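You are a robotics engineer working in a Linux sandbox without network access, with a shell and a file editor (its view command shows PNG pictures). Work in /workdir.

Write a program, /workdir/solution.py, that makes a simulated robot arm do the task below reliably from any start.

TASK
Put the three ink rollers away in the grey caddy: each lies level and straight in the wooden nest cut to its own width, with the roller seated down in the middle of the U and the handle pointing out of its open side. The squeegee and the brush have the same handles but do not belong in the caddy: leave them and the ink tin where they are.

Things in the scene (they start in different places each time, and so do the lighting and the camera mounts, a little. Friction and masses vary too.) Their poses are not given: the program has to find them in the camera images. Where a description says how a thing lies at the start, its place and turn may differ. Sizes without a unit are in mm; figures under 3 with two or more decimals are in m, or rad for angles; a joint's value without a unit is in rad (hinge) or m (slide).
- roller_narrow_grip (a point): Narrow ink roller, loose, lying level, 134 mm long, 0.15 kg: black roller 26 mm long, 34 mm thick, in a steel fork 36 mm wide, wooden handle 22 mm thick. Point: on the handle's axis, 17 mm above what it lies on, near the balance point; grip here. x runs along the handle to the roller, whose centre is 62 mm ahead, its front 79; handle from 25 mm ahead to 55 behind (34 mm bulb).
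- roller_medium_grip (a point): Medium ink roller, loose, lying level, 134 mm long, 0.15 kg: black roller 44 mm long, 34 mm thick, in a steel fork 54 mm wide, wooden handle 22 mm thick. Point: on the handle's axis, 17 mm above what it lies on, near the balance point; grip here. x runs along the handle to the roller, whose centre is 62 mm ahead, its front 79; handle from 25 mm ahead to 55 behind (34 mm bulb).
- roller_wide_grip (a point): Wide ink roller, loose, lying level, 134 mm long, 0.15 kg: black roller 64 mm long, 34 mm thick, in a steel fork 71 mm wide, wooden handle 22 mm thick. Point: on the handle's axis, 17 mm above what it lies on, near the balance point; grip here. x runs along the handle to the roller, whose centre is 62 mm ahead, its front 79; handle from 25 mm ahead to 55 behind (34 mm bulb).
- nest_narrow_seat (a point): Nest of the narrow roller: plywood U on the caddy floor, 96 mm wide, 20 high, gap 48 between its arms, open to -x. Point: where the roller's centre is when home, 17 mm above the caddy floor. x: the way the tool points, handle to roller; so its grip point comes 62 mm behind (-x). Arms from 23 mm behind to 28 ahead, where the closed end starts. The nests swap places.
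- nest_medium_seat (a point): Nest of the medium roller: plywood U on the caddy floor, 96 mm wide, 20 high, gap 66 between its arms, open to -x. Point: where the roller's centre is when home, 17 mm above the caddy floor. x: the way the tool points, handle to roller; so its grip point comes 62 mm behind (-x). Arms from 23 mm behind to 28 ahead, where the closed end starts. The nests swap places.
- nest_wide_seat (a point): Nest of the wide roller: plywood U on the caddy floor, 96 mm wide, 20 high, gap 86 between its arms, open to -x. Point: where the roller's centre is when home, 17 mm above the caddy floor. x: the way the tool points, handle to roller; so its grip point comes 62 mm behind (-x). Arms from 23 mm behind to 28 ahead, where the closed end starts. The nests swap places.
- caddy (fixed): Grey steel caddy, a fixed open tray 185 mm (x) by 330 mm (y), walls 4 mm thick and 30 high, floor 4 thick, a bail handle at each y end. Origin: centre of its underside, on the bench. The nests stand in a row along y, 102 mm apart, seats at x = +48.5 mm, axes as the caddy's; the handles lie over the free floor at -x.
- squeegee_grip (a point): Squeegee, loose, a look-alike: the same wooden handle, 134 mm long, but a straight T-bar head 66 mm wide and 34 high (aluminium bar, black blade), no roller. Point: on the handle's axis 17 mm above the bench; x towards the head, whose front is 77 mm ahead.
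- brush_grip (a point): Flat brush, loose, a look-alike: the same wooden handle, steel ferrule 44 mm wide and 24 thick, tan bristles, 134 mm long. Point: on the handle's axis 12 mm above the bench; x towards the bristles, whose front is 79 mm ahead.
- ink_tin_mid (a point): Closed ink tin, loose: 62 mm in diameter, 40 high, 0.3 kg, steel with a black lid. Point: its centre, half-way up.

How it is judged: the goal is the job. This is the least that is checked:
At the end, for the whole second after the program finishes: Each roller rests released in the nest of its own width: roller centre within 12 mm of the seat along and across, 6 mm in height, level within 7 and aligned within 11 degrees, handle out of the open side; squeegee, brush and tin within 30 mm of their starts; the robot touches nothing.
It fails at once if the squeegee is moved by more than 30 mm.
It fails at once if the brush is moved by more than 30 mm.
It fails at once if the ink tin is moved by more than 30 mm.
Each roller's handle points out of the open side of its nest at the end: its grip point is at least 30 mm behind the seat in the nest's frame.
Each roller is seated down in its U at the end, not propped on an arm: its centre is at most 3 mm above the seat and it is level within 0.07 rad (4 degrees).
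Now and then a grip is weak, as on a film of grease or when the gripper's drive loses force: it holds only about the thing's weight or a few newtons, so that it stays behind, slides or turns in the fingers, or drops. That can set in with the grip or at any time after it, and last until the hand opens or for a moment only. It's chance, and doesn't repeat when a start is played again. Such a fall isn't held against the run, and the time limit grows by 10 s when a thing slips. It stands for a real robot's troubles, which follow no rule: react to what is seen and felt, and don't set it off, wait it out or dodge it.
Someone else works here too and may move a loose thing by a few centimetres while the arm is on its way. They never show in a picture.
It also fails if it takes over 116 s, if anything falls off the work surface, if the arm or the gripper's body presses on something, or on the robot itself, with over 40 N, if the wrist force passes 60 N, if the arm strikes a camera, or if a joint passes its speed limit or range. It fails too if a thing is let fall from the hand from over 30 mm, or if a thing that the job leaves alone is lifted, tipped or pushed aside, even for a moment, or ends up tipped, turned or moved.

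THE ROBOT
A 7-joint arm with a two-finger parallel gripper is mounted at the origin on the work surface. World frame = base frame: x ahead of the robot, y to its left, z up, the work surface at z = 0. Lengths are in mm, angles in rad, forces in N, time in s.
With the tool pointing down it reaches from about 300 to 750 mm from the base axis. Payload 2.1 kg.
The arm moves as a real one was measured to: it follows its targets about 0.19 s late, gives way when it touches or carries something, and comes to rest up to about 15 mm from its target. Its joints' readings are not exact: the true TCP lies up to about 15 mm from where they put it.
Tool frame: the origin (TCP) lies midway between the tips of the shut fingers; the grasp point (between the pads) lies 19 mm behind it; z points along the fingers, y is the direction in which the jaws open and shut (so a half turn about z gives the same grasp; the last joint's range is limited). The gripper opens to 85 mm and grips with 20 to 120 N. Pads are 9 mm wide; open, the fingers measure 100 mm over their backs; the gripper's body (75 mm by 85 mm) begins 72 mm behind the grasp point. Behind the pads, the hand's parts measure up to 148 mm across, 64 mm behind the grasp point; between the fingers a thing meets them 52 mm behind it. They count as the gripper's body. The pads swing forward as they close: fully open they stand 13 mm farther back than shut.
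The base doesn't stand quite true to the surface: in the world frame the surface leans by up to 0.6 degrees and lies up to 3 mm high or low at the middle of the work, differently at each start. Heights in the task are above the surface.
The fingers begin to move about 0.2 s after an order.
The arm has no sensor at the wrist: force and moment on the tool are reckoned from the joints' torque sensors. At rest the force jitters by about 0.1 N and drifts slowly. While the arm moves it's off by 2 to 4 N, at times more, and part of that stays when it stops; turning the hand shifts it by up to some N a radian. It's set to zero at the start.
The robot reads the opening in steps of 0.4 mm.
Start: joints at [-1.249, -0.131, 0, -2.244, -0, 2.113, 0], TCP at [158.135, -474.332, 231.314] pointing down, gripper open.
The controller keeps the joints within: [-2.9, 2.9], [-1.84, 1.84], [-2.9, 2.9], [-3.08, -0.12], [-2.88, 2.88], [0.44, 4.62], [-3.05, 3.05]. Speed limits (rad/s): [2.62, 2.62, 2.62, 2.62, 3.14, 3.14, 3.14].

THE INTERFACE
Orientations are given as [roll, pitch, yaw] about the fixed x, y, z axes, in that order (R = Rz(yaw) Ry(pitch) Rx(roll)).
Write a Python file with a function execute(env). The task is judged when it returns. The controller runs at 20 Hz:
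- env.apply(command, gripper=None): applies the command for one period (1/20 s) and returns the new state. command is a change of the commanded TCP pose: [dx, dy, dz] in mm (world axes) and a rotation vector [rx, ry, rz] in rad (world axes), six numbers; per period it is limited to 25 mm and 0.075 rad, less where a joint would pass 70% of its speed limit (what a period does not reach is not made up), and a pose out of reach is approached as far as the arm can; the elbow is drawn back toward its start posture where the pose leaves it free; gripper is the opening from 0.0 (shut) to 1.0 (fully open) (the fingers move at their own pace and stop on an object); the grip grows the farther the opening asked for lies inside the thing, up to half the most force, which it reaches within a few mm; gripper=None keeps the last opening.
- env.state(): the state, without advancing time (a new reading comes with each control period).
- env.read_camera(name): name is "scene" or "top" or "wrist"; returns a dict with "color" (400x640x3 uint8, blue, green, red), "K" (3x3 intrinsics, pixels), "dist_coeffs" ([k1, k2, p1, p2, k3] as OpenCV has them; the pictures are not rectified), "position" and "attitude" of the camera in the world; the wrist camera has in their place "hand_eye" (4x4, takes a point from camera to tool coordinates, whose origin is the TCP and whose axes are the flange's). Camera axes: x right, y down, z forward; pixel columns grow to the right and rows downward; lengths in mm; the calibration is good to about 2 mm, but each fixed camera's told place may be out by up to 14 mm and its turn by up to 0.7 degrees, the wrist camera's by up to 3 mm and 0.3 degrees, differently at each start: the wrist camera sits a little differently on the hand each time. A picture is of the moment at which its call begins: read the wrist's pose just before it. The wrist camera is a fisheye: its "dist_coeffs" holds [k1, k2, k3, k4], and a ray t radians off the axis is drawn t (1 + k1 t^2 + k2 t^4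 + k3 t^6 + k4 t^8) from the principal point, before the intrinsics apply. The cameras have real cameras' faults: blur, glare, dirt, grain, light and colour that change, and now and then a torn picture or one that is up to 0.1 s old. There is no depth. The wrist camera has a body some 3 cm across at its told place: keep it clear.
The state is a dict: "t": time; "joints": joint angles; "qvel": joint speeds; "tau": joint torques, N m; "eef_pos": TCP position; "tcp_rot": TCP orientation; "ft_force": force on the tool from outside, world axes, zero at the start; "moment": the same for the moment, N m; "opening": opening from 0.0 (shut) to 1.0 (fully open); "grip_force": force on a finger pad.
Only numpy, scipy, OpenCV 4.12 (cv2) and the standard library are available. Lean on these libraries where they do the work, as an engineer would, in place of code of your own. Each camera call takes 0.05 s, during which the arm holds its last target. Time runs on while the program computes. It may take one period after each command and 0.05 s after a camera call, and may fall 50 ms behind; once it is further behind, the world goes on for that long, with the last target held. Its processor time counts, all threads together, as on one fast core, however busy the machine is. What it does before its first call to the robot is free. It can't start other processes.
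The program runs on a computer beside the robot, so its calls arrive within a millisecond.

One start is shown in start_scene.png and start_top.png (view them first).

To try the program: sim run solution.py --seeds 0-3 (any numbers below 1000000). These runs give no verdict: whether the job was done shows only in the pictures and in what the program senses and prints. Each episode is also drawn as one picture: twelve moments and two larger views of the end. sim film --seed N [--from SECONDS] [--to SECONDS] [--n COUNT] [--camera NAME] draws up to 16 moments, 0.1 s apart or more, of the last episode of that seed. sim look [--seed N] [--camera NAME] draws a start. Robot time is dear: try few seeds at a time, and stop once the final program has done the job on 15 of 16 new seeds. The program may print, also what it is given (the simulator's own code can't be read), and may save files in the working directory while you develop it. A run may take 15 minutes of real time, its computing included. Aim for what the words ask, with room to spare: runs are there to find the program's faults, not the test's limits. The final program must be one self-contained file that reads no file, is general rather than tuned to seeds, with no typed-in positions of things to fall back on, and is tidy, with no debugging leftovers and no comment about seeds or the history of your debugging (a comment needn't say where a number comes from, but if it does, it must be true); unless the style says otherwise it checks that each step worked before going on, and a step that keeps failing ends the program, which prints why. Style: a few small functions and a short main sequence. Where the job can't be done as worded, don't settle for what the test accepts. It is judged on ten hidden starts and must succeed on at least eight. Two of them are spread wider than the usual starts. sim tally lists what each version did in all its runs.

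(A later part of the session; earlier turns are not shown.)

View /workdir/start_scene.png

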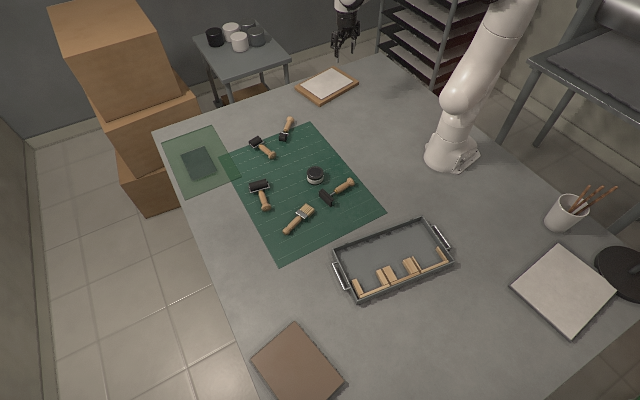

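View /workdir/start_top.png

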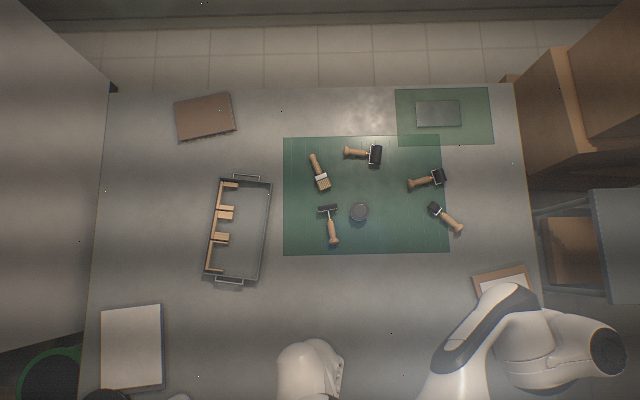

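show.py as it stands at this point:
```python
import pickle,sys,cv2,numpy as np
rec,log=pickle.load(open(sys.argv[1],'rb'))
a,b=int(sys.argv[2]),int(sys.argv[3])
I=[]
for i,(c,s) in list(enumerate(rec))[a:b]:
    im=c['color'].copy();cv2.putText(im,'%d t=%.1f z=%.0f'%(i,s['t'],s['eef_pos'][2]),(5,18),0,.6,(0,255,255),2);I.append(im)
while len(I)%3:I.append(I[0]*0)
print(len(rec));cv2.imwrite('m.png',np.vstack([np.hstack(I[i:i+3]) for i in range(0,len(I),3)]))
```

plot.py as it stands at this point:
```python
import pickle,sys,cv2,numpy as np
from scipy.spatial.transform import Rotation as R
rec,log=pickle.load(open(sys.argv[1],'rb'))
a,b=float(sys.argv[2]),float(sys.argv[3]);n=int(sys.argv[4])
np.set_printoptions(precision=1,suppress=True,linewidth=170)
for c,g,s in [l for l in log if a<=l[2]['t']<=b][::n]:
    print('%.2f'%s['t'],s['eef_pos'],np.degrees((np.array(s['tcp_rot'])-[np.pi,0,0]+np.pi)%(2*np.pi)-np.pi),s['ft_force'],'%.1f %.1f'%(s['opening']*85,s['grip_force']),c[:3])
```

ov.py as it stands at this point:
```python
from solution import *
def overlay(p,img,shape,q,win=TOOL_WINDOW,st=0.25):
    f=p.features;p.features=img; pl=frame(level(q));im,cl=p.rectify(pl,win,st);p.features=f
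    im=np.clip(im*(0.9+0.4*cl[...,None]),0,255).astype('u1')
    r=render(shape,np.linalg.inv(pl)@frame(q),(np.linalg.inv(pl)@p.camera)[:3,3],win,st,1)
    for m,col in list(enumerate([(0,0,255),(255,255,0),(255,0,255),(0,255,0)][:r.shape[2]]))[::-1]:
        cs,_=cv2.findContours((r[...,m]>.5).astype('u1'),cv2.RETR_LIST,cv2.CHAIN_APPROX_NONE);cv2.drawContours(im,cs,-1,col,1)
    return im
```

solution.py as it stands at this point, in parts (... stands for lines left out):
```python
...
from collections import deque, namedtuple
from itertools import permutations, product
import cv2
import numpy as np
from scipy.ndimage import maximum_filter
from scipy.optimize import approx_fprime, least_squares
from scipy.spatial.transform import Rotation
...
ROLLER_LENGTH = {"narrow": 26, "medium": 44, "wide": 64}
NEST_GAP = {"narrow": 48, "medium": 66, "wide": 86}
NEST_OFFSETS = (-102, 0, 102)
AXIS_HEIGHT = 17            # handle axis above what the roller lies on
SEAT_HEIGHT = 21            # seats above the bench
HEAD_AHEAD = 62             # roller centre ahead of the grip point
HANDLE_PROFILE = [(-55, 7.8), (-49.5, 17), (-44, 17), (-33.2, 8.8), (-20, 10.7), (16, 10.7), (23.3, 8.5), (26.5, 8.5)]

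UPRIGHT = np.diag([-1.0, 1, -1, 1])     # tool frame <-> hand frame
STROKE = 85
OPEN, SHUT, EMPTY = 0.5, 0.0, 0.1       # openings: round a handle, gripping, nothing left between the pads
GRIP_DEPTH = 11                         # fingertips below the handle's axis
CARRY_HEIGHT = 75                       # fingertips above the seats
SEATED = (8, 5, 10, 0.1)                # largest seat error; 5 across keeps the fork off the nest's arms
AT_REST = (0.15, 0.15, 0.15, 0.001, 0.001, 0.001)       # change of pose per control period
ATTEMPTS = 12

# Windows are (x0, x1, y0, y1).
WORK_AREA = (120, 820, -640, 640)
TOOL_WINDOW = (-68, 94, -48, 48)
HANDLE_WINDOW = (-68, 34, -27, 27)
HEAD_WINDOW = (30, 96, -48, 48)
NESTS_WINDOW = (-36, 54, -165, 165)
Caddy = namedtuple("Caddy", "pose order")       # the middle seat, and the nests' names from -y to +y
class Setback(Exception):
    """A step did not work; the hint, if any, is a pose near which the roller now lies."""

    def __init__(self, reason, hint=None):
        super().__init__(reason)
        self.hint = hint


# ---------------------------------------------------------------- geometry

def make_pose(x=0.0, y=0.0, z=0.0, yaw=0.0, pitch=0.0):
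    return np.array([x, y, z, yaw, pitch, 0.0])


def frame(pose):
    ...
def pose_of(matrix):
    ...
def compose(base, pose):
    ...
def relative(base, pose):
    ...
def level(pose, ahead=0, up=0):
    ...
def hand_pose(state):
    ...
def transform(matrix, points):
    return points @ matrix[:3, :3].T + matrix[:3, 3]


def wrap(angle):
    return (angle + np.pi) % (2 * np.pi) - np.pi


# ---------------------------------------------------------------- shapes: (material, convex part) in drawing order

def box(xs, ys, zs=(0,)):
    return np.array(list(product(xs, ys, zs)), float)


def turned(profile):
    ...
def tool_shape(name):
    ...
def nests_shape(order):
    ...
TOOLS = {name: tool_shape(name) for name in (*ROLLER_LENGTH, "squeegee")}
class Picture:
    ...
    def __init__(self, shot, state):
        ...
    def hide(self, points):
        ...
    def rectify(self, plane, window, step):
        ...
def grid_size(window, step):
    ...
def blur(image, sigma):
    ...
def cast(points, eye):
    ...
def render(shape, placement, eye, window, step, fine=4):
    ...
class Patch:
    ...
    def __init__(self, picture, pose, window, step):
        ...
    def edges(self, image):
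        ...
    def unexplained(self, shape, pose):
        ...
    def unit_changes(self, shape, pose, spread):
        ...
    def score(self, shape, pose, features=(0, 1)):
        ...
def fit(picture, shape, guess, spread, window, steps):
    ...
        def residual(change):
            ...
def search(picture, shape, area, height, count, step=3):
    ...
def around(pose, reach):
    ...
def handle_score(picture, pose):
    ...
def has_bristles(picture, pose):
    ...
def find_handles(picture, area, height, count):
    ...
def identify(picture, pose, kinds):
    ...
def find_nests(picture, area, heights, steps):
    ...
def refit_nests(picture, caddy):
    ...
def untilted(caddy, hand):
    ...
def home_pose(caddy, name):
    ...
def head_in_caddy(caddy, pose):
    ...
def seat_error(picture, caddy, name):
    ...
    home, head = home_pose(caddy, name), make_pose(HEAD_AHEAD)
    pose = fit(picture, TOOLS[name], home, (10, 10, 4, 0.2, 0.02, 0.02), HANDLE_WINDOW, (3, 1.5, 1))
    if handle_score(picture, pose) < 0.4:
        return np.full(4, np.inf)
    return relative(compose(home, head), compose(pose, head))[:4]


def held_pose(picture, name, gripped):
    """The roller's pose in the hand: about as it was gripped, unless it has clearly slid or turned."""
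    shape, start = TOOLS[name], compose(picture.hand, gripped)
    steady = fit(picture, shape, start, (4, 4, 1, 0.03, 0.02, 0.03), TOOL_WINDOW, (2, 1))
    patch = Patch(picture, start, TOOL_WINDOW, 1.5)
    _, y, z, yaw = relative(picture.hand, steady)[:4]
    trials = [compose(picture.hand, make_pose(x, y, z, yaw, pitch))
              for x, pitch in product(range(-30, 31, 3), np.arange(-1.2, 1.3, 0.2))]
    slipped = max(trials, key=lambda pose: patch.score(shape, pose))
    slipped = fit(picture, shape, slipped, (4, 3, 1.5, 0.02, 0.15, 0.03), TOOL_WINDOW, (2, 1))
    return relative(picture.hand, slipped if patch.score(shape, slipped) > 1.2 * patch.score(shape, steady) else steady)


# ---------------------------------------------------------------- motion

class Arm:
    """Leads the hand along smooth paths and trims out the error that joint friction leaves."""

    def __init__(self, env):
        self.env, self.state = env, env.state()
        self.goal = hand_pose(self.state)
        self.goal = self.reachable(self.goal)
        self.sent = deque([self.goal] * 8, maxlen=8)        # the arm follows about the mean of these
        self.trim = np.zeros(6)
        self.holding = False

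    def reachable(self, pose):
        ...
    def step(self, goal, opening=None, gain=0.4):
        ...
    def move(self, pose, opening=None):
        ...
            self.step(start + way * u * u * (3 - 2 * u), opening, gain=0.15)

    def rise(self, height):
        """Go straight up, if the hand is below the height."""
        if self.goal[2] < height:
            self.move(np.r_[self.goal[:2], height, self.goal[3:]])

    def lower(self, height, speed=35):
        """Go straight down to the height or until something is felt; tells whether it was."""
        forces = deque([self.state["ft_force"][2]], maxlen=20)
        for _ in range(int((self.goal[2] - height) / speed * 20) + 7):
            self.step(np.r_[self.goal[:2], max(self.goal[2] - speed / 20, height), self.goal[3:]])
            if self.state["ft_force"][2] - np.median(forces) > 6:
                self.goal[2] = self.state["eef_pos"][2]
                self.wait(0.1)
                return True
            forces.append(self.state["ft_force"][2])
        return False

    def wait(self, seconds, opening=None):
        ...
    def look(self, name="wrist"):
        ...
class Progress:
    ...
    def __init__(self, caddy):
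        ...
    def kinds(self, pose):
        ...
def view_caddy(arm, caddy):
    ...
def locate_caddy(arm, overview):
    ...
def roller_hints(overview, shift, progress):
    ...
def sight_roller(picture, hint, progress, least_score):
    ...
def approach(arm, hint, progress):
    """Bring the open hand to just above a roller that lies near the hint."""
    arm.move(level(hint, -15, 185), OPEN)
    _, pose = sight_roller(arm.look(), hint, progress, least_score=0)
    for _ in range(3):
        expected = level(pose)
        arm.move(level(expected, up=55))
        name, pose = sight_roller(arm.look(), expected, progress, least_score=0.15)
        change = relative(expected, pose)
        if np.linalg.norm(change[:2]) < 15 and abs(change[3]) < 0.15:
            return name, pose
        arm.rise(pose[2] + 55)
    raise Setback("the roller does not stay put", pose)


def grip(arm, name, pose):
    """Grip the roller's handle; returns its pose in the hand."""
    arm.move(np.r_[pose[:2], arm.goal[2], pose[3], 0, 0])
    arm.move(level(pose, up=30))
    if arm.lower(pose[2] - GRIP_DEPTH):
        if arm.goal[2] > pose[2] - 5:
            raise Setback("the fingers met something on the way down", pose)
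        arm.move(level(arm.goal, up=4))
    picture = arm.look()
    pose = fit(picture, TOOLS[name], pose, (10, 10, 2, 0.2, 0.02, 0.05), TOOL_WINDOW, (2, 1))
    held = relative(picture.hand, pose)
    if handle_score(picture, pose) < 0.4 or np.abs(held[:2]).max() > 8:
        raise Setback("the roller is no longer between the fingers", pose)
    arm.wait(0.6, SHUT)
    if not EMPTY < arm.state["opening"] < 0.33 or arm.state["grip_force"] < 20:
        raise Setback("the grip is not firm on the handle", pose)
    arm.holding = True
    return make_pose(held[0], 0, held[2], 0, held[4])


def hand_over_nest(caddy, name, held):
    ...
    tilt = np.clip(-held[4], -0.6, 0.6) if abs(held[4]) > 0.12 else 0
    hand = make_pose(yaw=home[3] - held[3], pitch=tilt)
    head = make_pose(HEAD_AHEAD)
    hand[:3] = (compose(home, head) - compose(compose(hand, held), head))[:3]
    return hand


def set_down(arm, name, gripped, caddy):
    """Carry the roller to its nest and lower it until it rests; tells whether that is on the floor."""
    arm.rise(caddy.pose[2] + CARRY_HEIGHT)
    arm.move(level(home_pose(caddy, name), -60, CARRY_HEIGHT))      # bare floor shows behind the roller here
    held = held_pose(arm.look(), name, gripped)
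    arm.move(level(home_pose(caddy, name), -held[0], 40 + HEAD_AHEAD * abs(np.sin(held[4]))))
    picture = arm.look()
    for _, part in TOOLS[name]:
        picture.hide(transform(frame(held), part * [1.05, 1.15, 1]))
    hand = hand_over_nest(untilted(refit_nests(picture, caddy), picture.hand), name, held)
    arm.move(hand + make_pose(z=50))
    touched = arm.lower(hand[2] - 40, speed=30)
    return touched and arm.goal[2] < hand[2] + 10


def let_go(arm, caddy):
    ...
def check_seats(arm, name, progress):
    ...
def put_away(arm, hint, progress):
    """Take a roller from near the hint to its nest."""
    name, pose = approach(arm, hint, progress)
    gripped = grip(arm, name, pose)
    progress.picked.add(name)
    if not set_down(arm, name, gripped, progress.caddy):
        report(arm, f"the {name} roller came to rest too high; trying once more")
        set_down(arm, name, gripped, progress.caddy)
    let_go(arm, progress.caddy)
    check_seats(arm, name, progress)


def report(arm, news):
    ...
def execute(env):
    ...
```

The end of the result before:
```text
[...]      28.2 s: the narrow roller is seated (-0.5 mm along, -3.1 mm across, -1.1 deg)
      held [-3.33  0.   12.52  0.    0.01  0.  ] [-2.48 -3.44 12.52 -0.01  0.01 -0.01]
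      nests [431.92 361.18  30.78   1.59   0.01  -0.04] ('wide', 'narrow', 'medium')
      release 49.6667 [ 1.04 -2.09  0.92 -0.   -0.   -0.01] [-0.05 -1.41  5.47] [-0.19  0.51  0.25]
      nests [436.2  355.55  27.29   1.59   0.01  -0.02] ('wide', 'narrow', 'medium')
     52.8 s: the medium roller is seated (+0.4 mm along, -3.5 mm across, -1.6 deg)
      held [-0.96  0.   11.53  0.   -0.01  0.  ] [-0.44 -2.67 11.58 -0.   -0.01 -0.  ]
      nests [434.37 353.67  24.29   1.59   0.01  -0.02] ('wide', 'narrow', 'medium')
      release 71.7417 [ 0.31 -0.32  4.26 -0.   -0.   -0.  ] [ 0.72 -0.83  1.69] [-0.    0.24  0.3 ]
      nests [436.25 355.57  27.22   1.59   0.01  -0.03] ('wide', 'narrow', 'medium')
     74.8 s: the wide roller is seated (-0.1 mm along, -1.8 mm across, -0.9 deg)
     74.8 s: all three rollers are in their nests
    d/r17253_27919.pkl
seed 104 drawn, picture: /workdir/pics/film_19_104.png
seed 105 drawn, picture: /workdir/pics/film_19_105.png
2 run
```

```bash
cd /workdir; python3 show.py d/r17253_27919.pkl 5 23; python3 plot.py d/r17253_27919.pkl 69.5 73 2
```

View /workdir/pics/part_1_104.png

View /workdir/m.png

```text
23
69.69 [543.1 291.7  69. ] [ -0.2  -0.4 -90.1] [ 1.  -0.4 -3.3] 18.1 59.5 [-1.1  0.4 -0.4]
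69.79 [543.1 291.8  69. ] [ -0.2  -0.4 -90.1] [ 1.  -0.5 -3.3] 18.1 59.5 [-2.  -0.  -1.6]
69.89 [543.  292.7  69. ] [ -0.1  -0.3 -90.1] [ 1.5 -1.6 -2.9] 18.1 59.5 [-1.   0.1 -0.6]
69.99 [542.1 294.3  68.1] [ -0.   -0.2 -89.9] [ 2.5 -1.1 -2.1] 18.1 59.5 [-1.2 -0.  -1.8]
70.09 [540.  295.6  65.8] [  0.   -0.1 -89.6] [ 1.7 -1.  -0.6] 18.1 59.5 [-0.8 -0.4 -1.8]
70.19 [537.5 296.   62.4] [ -0.   -0.  -89.3] [ 1.4 -0.2 -0.8] 18.1 59.5 [-0.4 -0.4 -1.6]
70.29 [535.3 295.3  58.6] [ -0.   -0.  -89.1] [ 1.4 -0.5 -1.7] 18.1 59.5 [ 0.  -0.1 -1.4]
70.39 [534.1 294.2  55. ] [ -0.1  -0.  -88.9] [ 2.  -0.1 -1.5] 18.1 59.5 [ 0.1  0.1 -1.3]
70.49 [533.9 293.3  52.1] [ -0.1  -0.  -88.9] [ 2.2 -0.3 -0.8] 18.1 59.5 [ 0.   0.2 -1.4]
70.59 [534.  293.1  49.6] [ -0.   -0.  -88.8] [ 1.7 -0.2 -1.1] 18.1 59.5 [-0.   0.2 -1.5]
70.69 [534.1 293.3  47. ] [ -0.    0.  -88.8] [ 1.8 -0.5 -1.1] 18.1 59.5 [-0.   0.1 -1.6]
70.79 [534.  293.8  44.2] [  0.    0.  -88.8] [ 1.3 -0.6 -1.5] 18.1 59.5 [ 0.  -0.  -1.6]
70.89 [533.8 294.3  41.1] [ -0.    0.  -88.8] [ 2.6 -0.3 -1.6] 18.1 59.5 [ 0.  -0.1 -1.6]
70.99 [533.7 294.4  37.8] [ -0.    0.  -88.8] [ 1.9  0.3 -0.7] 18.1 59.5 [ 0.1 -0.1 -1.5]
71.09 [533.7 294.4  34.5] [ -0.    0.  -88.8] [ 1.4 -0.2 -2. ] 18.1 59.5 [ 0.  -0.  -1.5]
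71.19 [533.8 294.1  31.3] [ -0.    0.  -88.8] [ 1.4 -0.7 -1.2] 18.1 59.5 [ 0.   0.  -1.4]
71.29 [533.9 293.9  28.3] [ -0.    0.  -88.8] [ 1.2  0.2 -0.9] 18.1 59.5 [ 0.   0.  -1.5]
71.39 [533.9 293.9  25.5] [ -0.    0.  -88.8] [ 1.1  0.1 -1.2] 18.1 59.5 [ 0.   0.  -1.5]
71.49 [533.8 293.9  22.6] [ -0.    0.  -88.8] [ 1.8 -0.4 -1.3] 18.1 59.5 [ 0.   0.  -1.5]
71.59 [533.7 294.   19.7] [ -0.    0.  -88.8] [ 1.8 -0.7 -0.7] 18.1 59.5 [ 0.1 -0.  -1.5]
71.69 [534.1 294.3  18.8] [  0.1   0.1 -88.8] [ 0.8 -1.   2.8] 18.1 60.0 [0.  0.  6.6]
71.79 [534.3 294.4  18.8] [  0.1   0.1 -88.8] [ 0.7 -0.8  1.9] 18.1 59.9 [-0.2 -0.1 -1. ]
71.89 [534.3 294.4  18.8] [  0.1   0.1 -88.8] [ 0.6 -0.7  2.4] 18.1 60.0 [-0.  -0.1 -0.4]
71.99 [534.3 294.4  18.8] [  0.1   0.1 -88.8] [ 0.5 -0.7  2.9] 18.1 60.0 [0. 0. 0.]
72.24 [534.3 294.4  18.8] [  0.1   0.1 -88.8] [ 0.5 -0.7  3.5] 18.1 60.1 [0. 0. 0.]
72.34 [534.3 294.4  18.8] [  0.1   0.1 -88.8] [ 0.6 -0.6  3.4] 18.1 60.1 [0. 0. 0.]
72.44 [534.2 294.4  18.6] [  0.1   0.1 -88.8] [ 1.3 -0.2 -0.4] 24.0 0.0 [0. 0. 0.]
72.54 [534.2 294.3  18.5] [  0.1   0.1 -88.8] [ 0.8 -0.4 -0.4] 39.0 0.0 [0. 0. 0.]
72.64 [534.2 294.2  18.5] [  0.1   0.1 -88.8] [ 0.9 -0.4 -0.6] 42.6 0.0 [0. 0. 0.]
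72.74 [534.2 294.2  18.4] [  0.1   0.1 -88.8] [ 1.  -0.5 -0.4] 42.6 0.0 [-0. -0.  1.]
72.84 [534.1 294.3  18.4] [  0.1   0.1 -88.8] [ 0.9 -0.5 -0.5] 42.6 0.0 [-0.  -0.   4.4]
72.94 [534.3 294.4  18.7] [  0.1   0.1 -88.8] [ 0.8 -0.2 -0.8] 42.6 0.0 [-0.  -0.   6.7]
```

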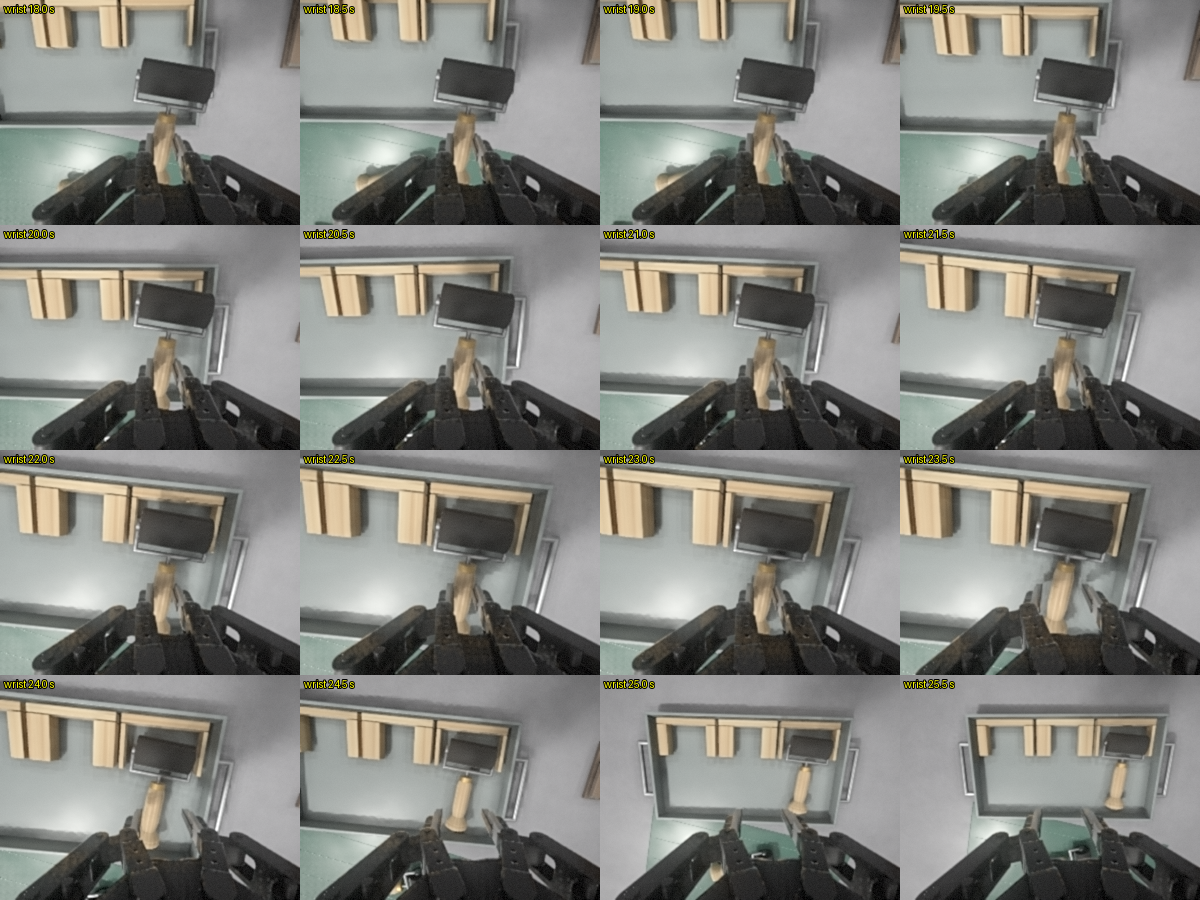

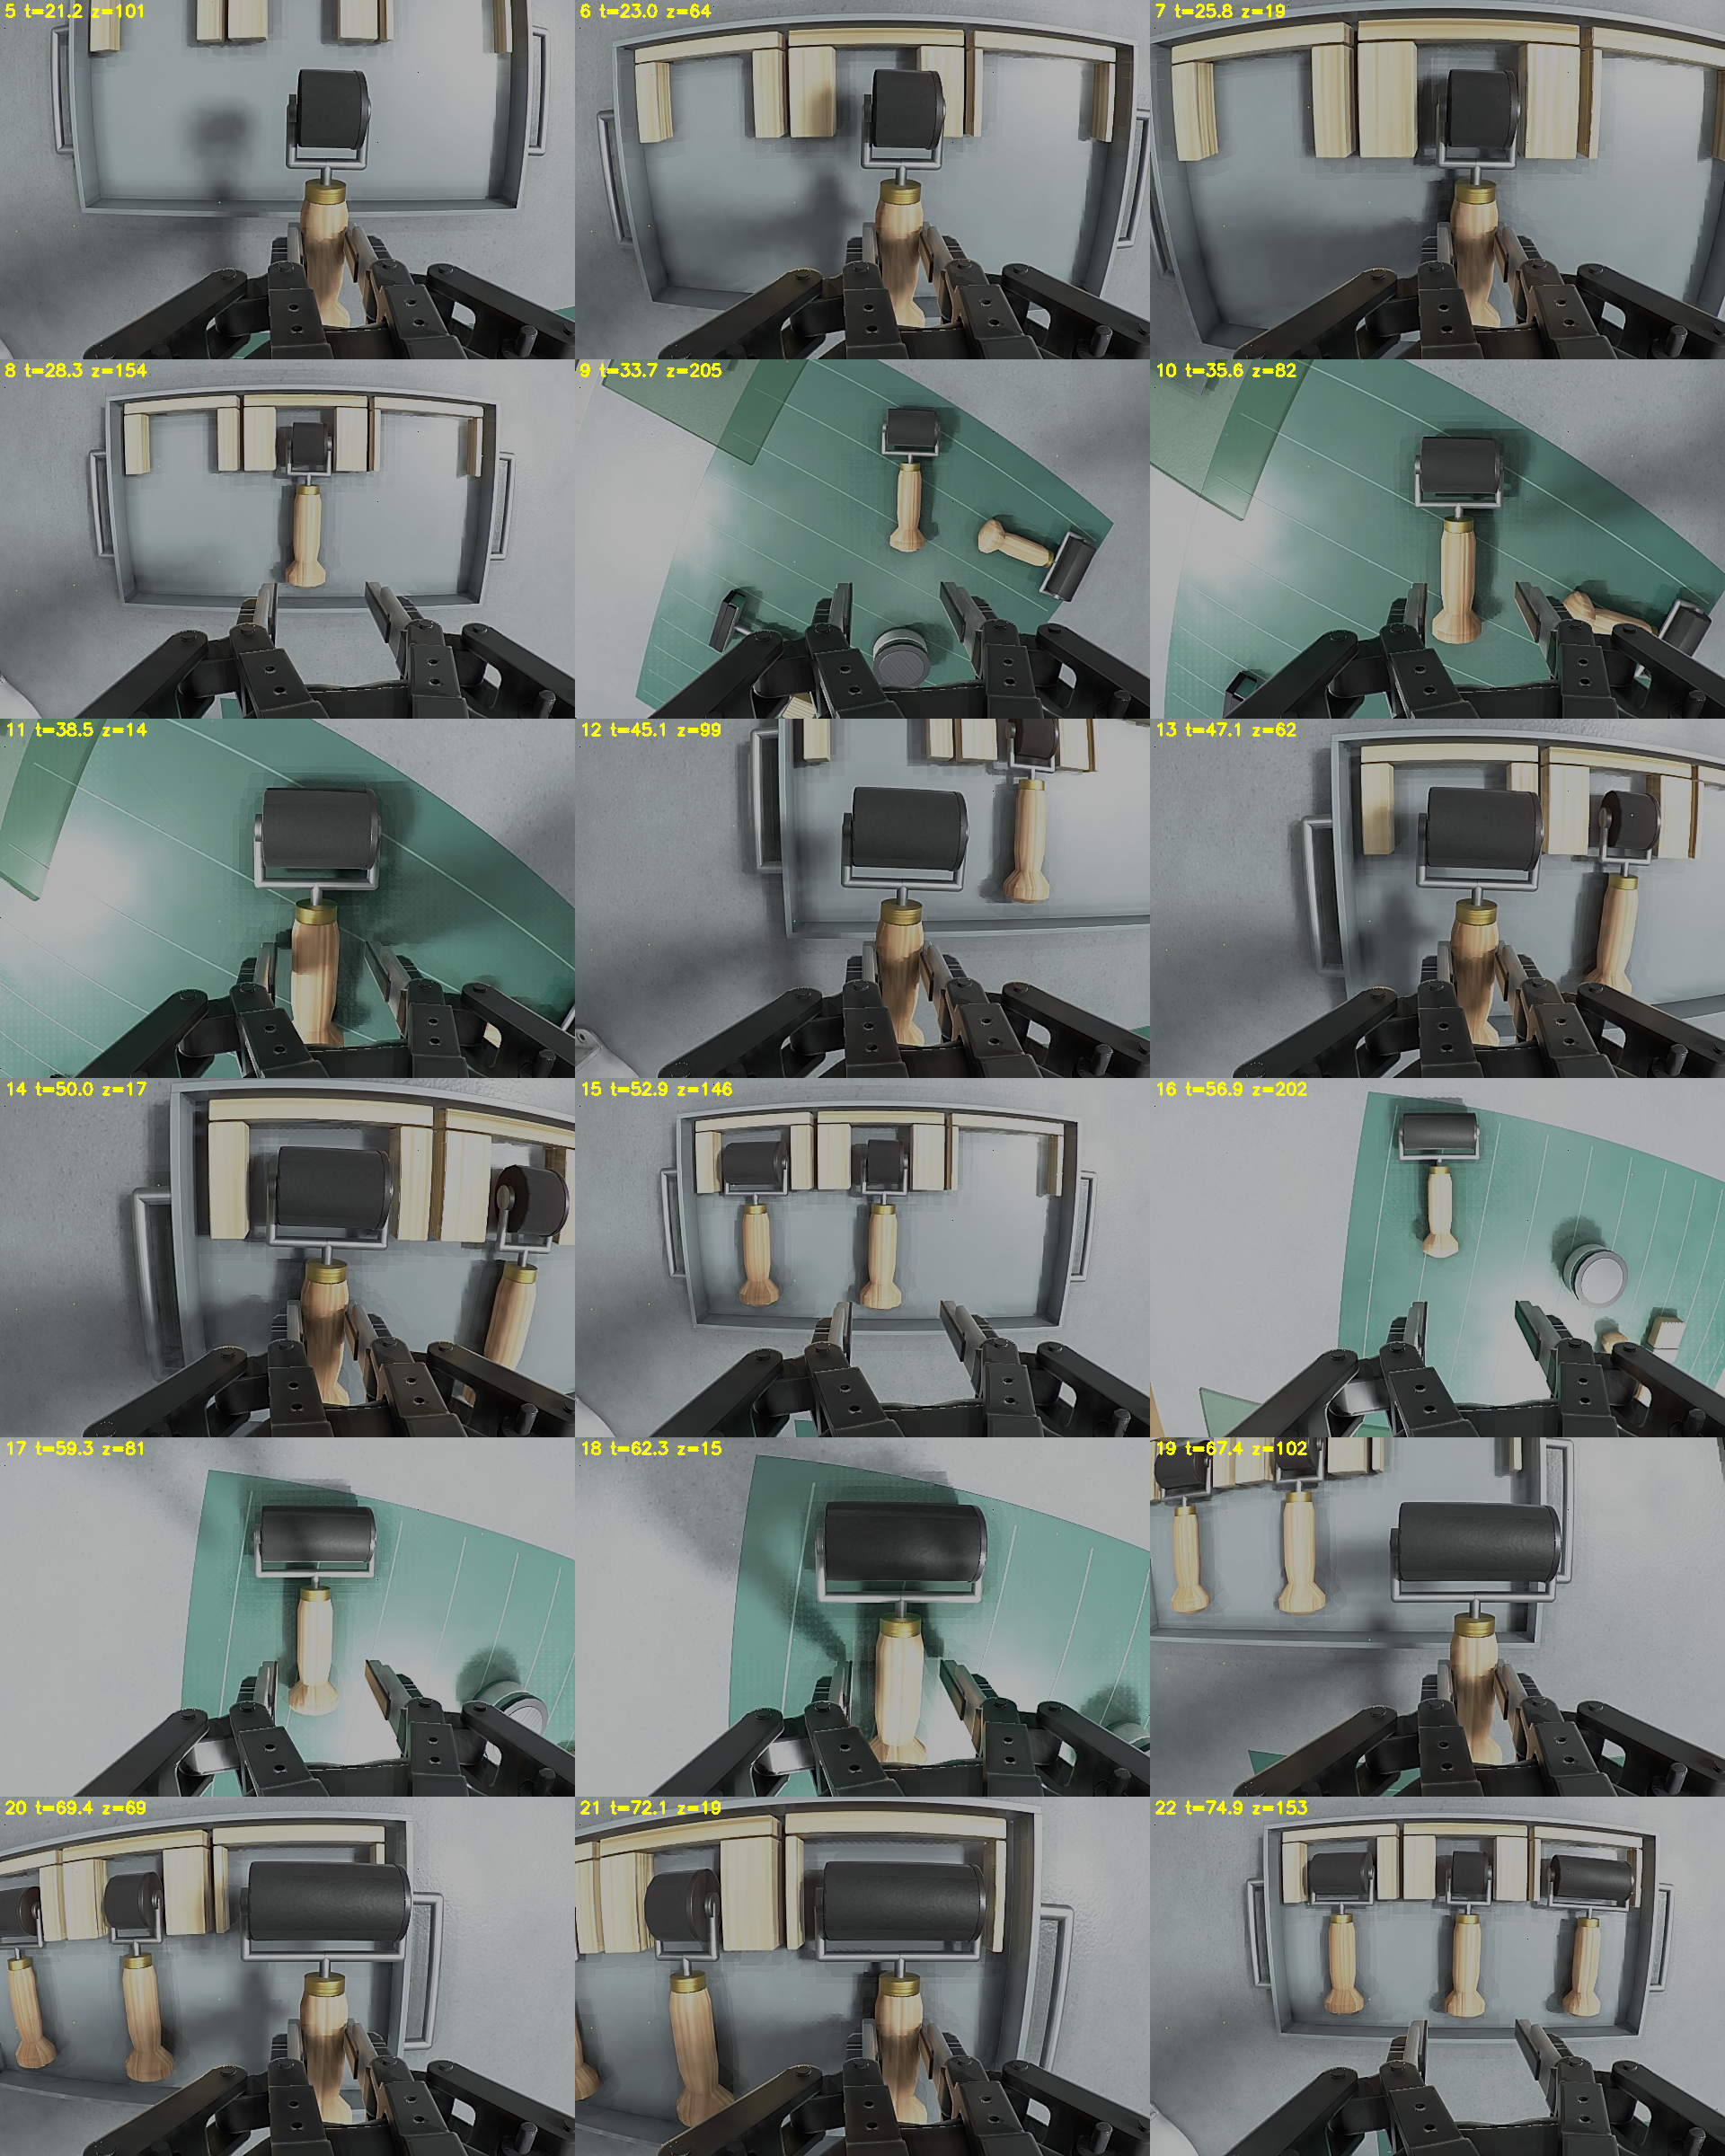

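```bash
cd /workdir; sim film --seed 106 --from 32.5 --to 43 --n 16 --camera wrist;  python3 plot.py d/r17127_30110.pkl 13.3 15.2 1; python3 show.py d/r17127_30110.pkl 2 5
```

View /workdir/pics/part_2_106.png

```text
picture: /workdir/pics/part_2_106.png
13.32 [ 542.2 -375.8    9.2] [  0.1  -0.1 154.5] [-2.3 -0.   0.3] 42.6 0.0 [-0.  -0.   0.3]
13.37 [ 542.3 -375.9    8.6] [  0.1  -0.1 154.5] [-2.7  0.2  0.2] 42.6 0.0 [-0.  -0.   0.2]
13.42 [ 542.4 -376.     8.4] [  0.1  -0.1 154.5] [-2.8 -0.   0. ] 42.6 0.0 [-0.  -0.   0.2]
13.47 [ 542.5 -376.2    8.5] [  0.1  -0.1 154.5] [-2.7  0.1  0.4] 42.6 0.0 [-0.1  0.   0.1]
13.52 [ 542.8 -376.4    8.8] [  0.1  -0.  154.5] [-2.7  0.3  0.1] 42.6 0.0 [-0.1  0.1  0. ]
13.57 [ 543.  -376.7    9.1] [  0.1   0.  154.5] [-2.7  0.5  0.3] 42.6 0.0 [-0.2  0.1 -0. ]
13.62 [ 543.1 -376.9    9.2] [  0.1   0.  154.5] [-2.8  0.2 -0.1] 42.6 0.0 [-0.2  0.2 -0.1]
13.67 [ 543.2 -377.     9.3] [  0.    0.1 154.5] [-3.   0.3 -0.1] 42.6 0.0 [0. 0. 0.]
13.72 [ 543.2 -377.     9.3] [  0.    0.1 154.5] [-3.1  0.3 -0.2] 42.6 0.0 [0. 0. 0.]
13.97 [ 543.2 -376.9    9.3] [  0.    0.1 154.5] [-2.7  0.6  0.1] 42.6 0.0 [0. 0. 0.]
14.02 [ 543.2 -376.9    9.3] [  0.    0.1 154.5] [-2.7  0.5  0.2] 42.6 0.0 [0. 0. 0.]
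14.07 [ 543.2 -376.9    9.3] [  0.    0.1 154.5] [-2.7  0.5  0.1] 42.6 0.0 [0. 0. 0.]
14.12 [ 543.2 -376.9    9.3] [  0.    0.1 154.5] [-2.7  0.5  0.2] 42.6 0.0 [0. 0. 0.]
14.17 [ 543.2 -376.9    9.3] [  0.    0.1 154.5] [-2.7  0.5  0.1] 36.7 0.0 [0. 0. 0.]
14.22 [ 543.3 -376.8    9.3] [  0.    0.1 154.5] [-2.8  0.6  0.3] 29.2 0.0 [0. 0. 0.]
14.27 [ 543.4 -376.7    9.3] [ -0.    0.1 154.5] [-3.5  1.   4.8] 21.7 11.9 [0. 0. 0.]
14.32 [ 544.  -377.     9.9] [ -0.    0.1 154.5] [-2.9 -0.1 -0.9] 18.9 55.8 [0. 0. 0.]
14.37 [ 544.  -377.     9.8] [ -0.    0.1 154.5] [-3.2  0.1  0.5] 18.9 55.9 [0. 0. 0.]
14.42 [ 544.  -377.     9.7] [ -0.    0.1 154.5] [-3.1  0.   0.4] 18.9 55.8 [0. 0. 0.]
14.47 [ 544.  -377.     9.7] [ -0.    0.1 154.5] [-3.1  0.   1.8] 18.5 51.6 [0. 0. 0.]
14.52 [ 544.1 -377.2    9.9] [ -0.    0.2 154.5] [-2.8 -0.2  0.1] 18.5 53.5 [0. 0. 0.]
14.57 [ 544.  -377.2    9.7] [ -0.    0.2 154.5] [-2.3 -0.4  0.3] 20.9 12.7 [-0.3  0.2  0.9]
14.62 [ 544.  -377.2    9.7] [ -0.    0.2 154.5] [-2.4 -0.5 -0.2] 21.3 7.6 [-0.2  0.1  2.8]
14.67 [ 544.  -377.2    9.7] [ -0.1   0.2 154.5] [-2.2 -0.4 -0.1] 21.3 6.7 [-0.2  0.1  4.4]
14.72 [ 544.1 -377.2    9.7] [ -0.    0.2 154.5] [-2.9 -0.3 -0.7] 21.3 6.7 [-0.2  0.1  5.8]
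14.77 [ 544.3 -377.3    9.9] [ -0.    0.2 154.5] [-2.8 -0.4 -0.9] 21.3 6.7 [-0.2  0.1  7. ]
14.82 [ 544.9 -377.7   10.7] [ -0.    0.3 154.5] [-3.7 -0.6 -1.3] 21.3 6.6 [-0.2  0.1  8. ]
14.87 [ 546.  -378.3   12.7] [ -0.    0.5 154.5] [-3.6 -0.5 -1.4] 21.3 6.5 [-0.3  0.2  8.8]
14.92 [ 547.6 -379.2   16.1] [  0.    0.8 154.5] [-2.9 -0.5 -1.9] 21.3 6.2 [-0.4  0.3  9.3]
14.97 [ 549.2 -379.9   21.2] [ -0.    1.1 154.5] [-3.9 -1.5 -1.8] 21.3 3.7 [-0.7  0.4  9.4]
15.02 [ 550.5 -380.3   28. ] [ -0.1   1.2 154.5] [-2.5  0.  -0.7] 15.8 0.5 [-0.8  0.5  9.2]
15.07 [ 551.6 -380.2   36.5] [ -0.2   1.3 154.5] [-1.9 -0.6 -0.5] 3.5 0.0 [-1.   0.5  8.7]
5
```

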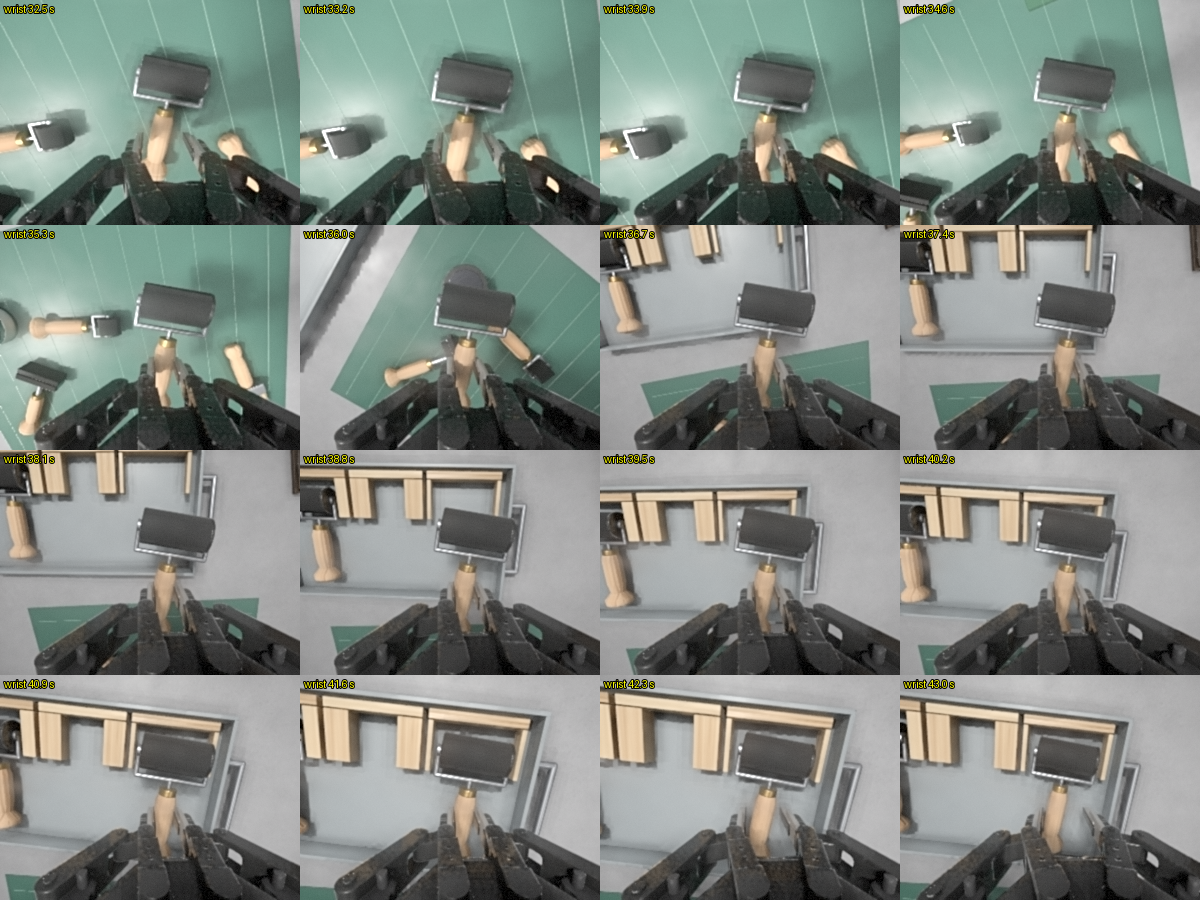

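```bash
cd /workdir; cat > t9.py <<'E'
from ov import *
import pickle
np.set_printoptions(precision=3,suppress=True,linewidth=170)
rec,log=pickle.load(open('d/r17253_27919.pkl','rb'));P=lambda i:Picture(*rec[i])
c=Caddy(np.array([436.2,355.5,27.2,1.59,0,-.025]),('wide','narrow','medium'));O=[]
for i,n,g in ((5,'narrow',make_pose(-2.57,0,12.5)),(12,'medium',make_pose(-3.3,0,12.5)),(19,'wide',make_pose(-1,0,11.5))):
    p=P(i);held=held_pose(p,n,g);print(n,held);O.append(overlay(p,rec[i][0]['color'],TOOLS[n],compose(p.hand,held),(-30,94,-48,48),.2))
    q=fit(p,TOOLS[n],compose(p.hand,held),(10,10,2,.1,.02,.05),TOOL_WINDOW,(1.5,1,.7));h2=relative(p.hand,q);print('  loose',h2);O.append(overlay(p,rec[i][0]['color'],TOOLS[n],q,(-30,94,-48,48),.2))
    for j in (i+1,i+2):
        p=P(j)
        for _, part in TOOLS[n]: p.hide(transform(frame(held), part * [1.05, 1.15, 1]))
        s=refit_nests(p,c);u=untilted(s,p.hand);H=make_pose(62)
        print('  ',j,'seat',compose(home_pose(u,n),H),'head-seat',relative(compose(home_pose(s,n),H),compose(compose(p.hand,held),H)))
    p=P(i+3);print('   after',seat_error(p,refit_nests(p,c),n))
cv2.imwrite('m.png',np.vstack([np.hstack(O[::2]),np.hstack(O[1::2])]))
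E
OMP_NUM_THREADS=1 OPENBLAS_NUM_THREADS=1 python3 t9.py
```

View /workdir/m.png

```text
narrow [-2.139 -3.186 12.019 -0.005  0.018  0.023]
  loose [-2.758 -4.674 11.126  0.005  0.033  0.037]
   6 seat [432.524 357.457  27.532   1.59    0.      0.   ] head-seat [ -3.799 -10.576  47.673  -0.013   0.018   0.054]
   7 seat [432.303 358.468  28.643   1.592   0.      0.   ] head-seat [-0.697 -2.32   1.129 -0.006  0.011  0.037]
   after [-0.587 -3.403  1.547 -0.022]
medium [-2.429 -3.558 12.188 -0.005 -0.008 -0.012]
  loose [-2.506 -4.222  9.805 -0.007 -0.027 -0.017]
   13 seat [328.818 359.348  27.64    1.589   0.      0.   ] head-seat [ -5.551 -12.738  47.297  -0.014  -0.011   0.032]
   14 seat [328.665 360.386  28.084   1.59    0.      0.   ] head-seat [ 0.325 -2.748  1.775  0.003 -0.012  0.027]
   after [ 0.279 -3.634  1.064 -0.029]
wide [-0.57  -2.848 11.388 -0.005 -0.004 -0.006]
  loose [-0.847 -3.493 11.193  0.009  0.014 -0.007]
   20 seat [535.385 355.395  26.158   1.588   0.      0.   ] head-seat [ -2.324 -11.021  54.02   -0.023   0.003   0.017]
   21 seat [534.607 356.81   26.344   1.591   0.      0.   ] head-seat [-1.011 -1.6    4.292 -0.003 -0.009  0.007]
   after [-0.4   -2.346  1.041 -0.016]
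```

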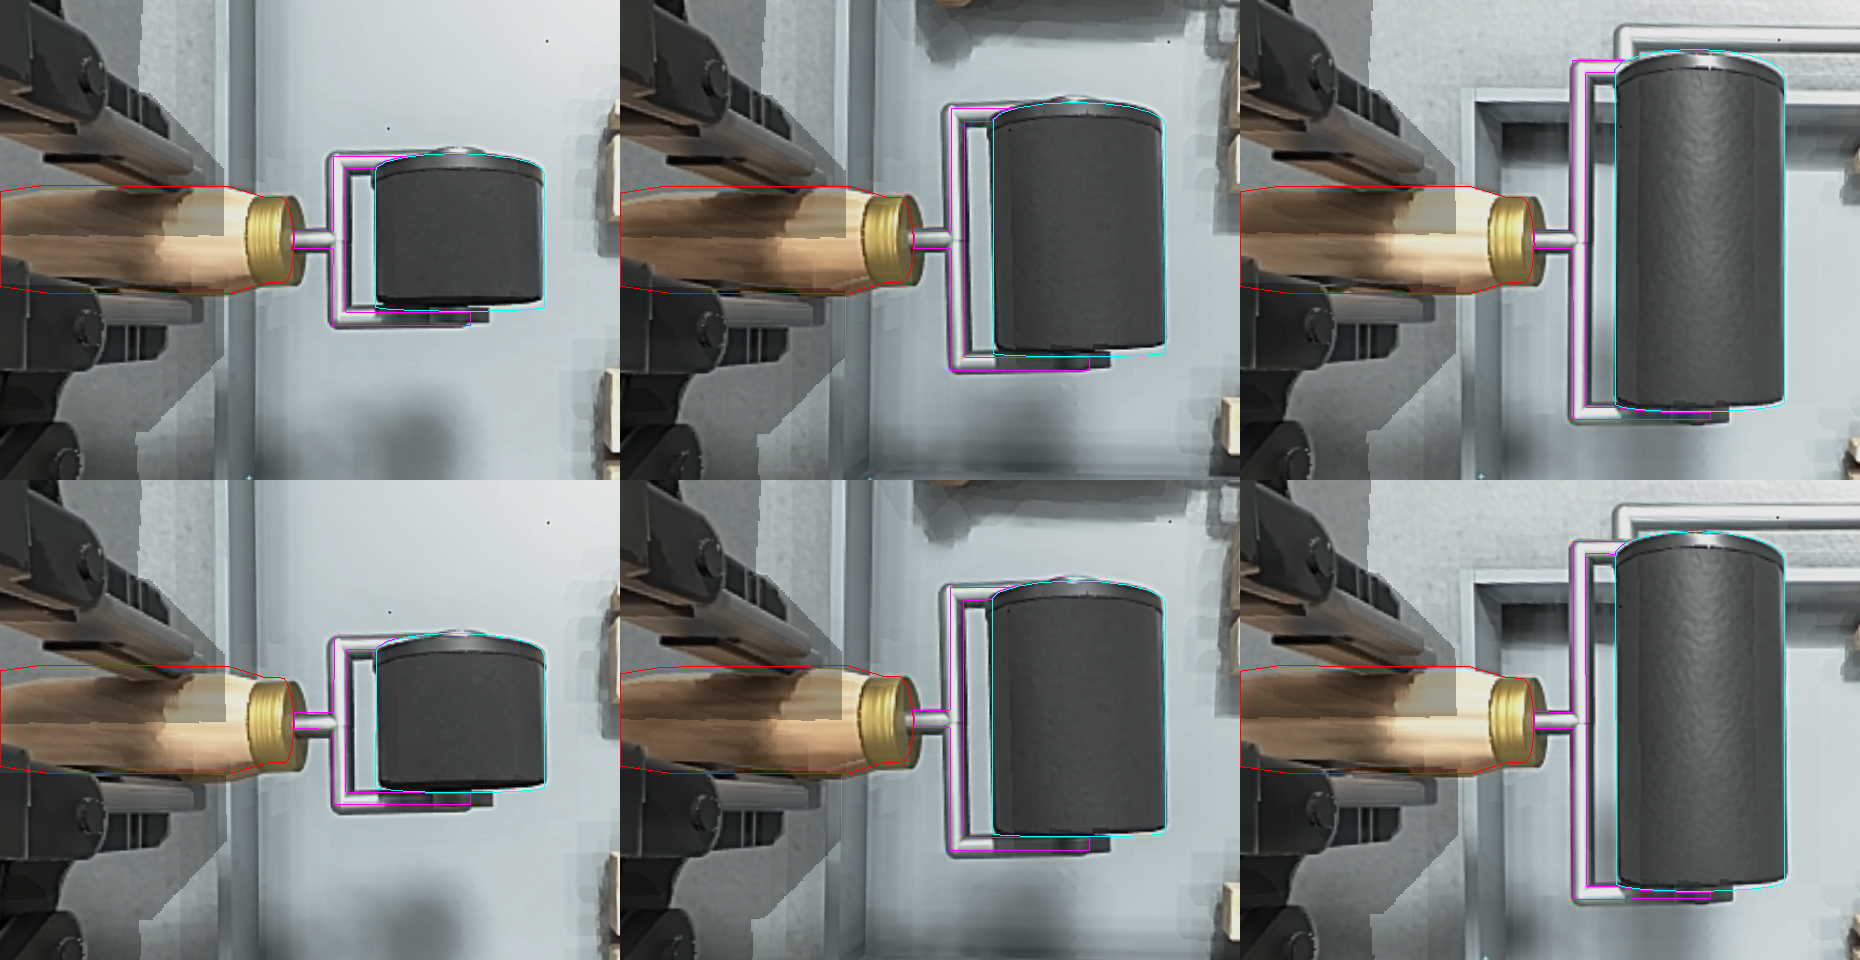

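```bash
cd /workdir; python3 - <<'E'
exec(open('ed.py').read())
sub("def held_pose","# ------------------------------------------------"+"---------------- motion",'''def held_pose(picture, name, gripped):
    """The roller's pose in the hand: about as it was gripped, unless it has clearly slid or turned."""
    shape = TOOLS[name]
    patch = Patch(picture, compose(picture.hand, gripped), TOOL_WINDOW, 1.5)

    def score(held):
        return patch.score(shape, compose(picture.hand, held))

    def best(trials, spread):
        start = compose(picture.hand, max(trials, key=score))
        return relative(picture.hand, fit(picture, shape, start, spread, TOOL_WINDOW, (2, 1, 0.7)))

    # The pads may or may not straighten a handle that was gripped askew.
    steady = best([gripped + make_pose(y=y, yaw=-share * gripped[3])
                   for y, share in product((-3, 0, 3), np.linspace(0, 1, 6))], (4, 4, 1, 0.05, 0.02, 0.03))
    slipped = best([make_pose(x, *steady[1:4], pitch)
                    for x, pitch in product(range(-30, 31, 3), np.arange(-1.2, 1.3, 0.2))], (4, 3, 1.5, 0.05, 0.15, 0.03))
    return slipped if score(slipped) > 1.2 * score(steady) else steady


''')
rep("return make_pose(held[0], 0, held[2], 0, held[4])","return make_pose(held[0], 0, *held[2:5])")
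rep("def lower(self, height, speed=35):","def lower(self, height, speed=35, force=TOUCH):")
rep("np.median(forces) > 6:","np.median(forces) > force:")
rep("def set_down(arm, name, gripped, caddy):","def set_down(arm, name, gripped, caddy, force):")
rep("speed=30)","speed=30, force=force)")
rep("if not set_down(arm, name, gripped, progress.caddy):","if not set_down(arm, name, gripped, progress.caddy, TOUCH):")
rep("        set_down(arm, name, gripped, progress.caddy)\n","        set_down(arm, name, gripped, progress.caddy, 2 * TOUCH)\n")
rep("SEATED = (","TOUCH = 6                               # rise in upward force, N, that counts as contact\nSEATED = (")
rep("        arm.rise(pose[2] + 55)\n","        arm.rise(pose[2] + 55)\n")
save()
E
OMP_NUM_THREADS=1 OPENBLAS_NUM_THREADS=1 python3 t9.py | grep -v '^  '; sim run solution.py --seeds 104,106
```

```text
narrow [-2.596 -3.909 12.295 -0.003  0.022  0.012]
medium [-2.971 -3.952 12.902 -0.009  0.008 -0.012]
wide [-0.712 -2.94  11.246  0.004  0.003 -0.006]
seed 104: ran (68.25 s, 5.5 s of it while the program computed)
  peaks (forces smoothed over 0.04 s; joint_speed as a share of its limit): {'wrist_N': 7.4, 'joint_speed': 0.47}
  printed:
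     25.3 s: the wide roller is seated (-1.3 mm along, -0.9 mm across, +0.3 deg)
     43.3 s: the medium roller is seated (-0.6 mm along, -0.1 mm across, -0.5 deg)
     66.5 s: the narrow roller is seated (-0.8 mm along, -0.1 mm across, -0.5 deg)
     66.5 s: all three rollers are in their nests
seed 106: ran (67.43 s, 5.17 s of it while the program computed)
  peaks (forces smoothed over 0.04 s; joint_speed as a share of its limit): {'wrist_N': 6.17, 'joint_speed': 0.51}
  printed:
     25.0 s: the medium roller is seated (+0.4 mm along, -1.7 mm across, -0.6 deg)
     44.9 s: the wide roller is seated (+0.2 mm along, -2.1 mm across, -1.3 deg)
     65.7 s: the narrow roller is seated (+0.8 mm along, +1.1 mm across, +0.1 deg)
     65.7 s: all three rollers are in their nests
seed 104 drawn, picture: /workdir/pics/film_21_104.png
seed 106 drawn, picture: /workdir/pics/film_21_106.png
2 run
```

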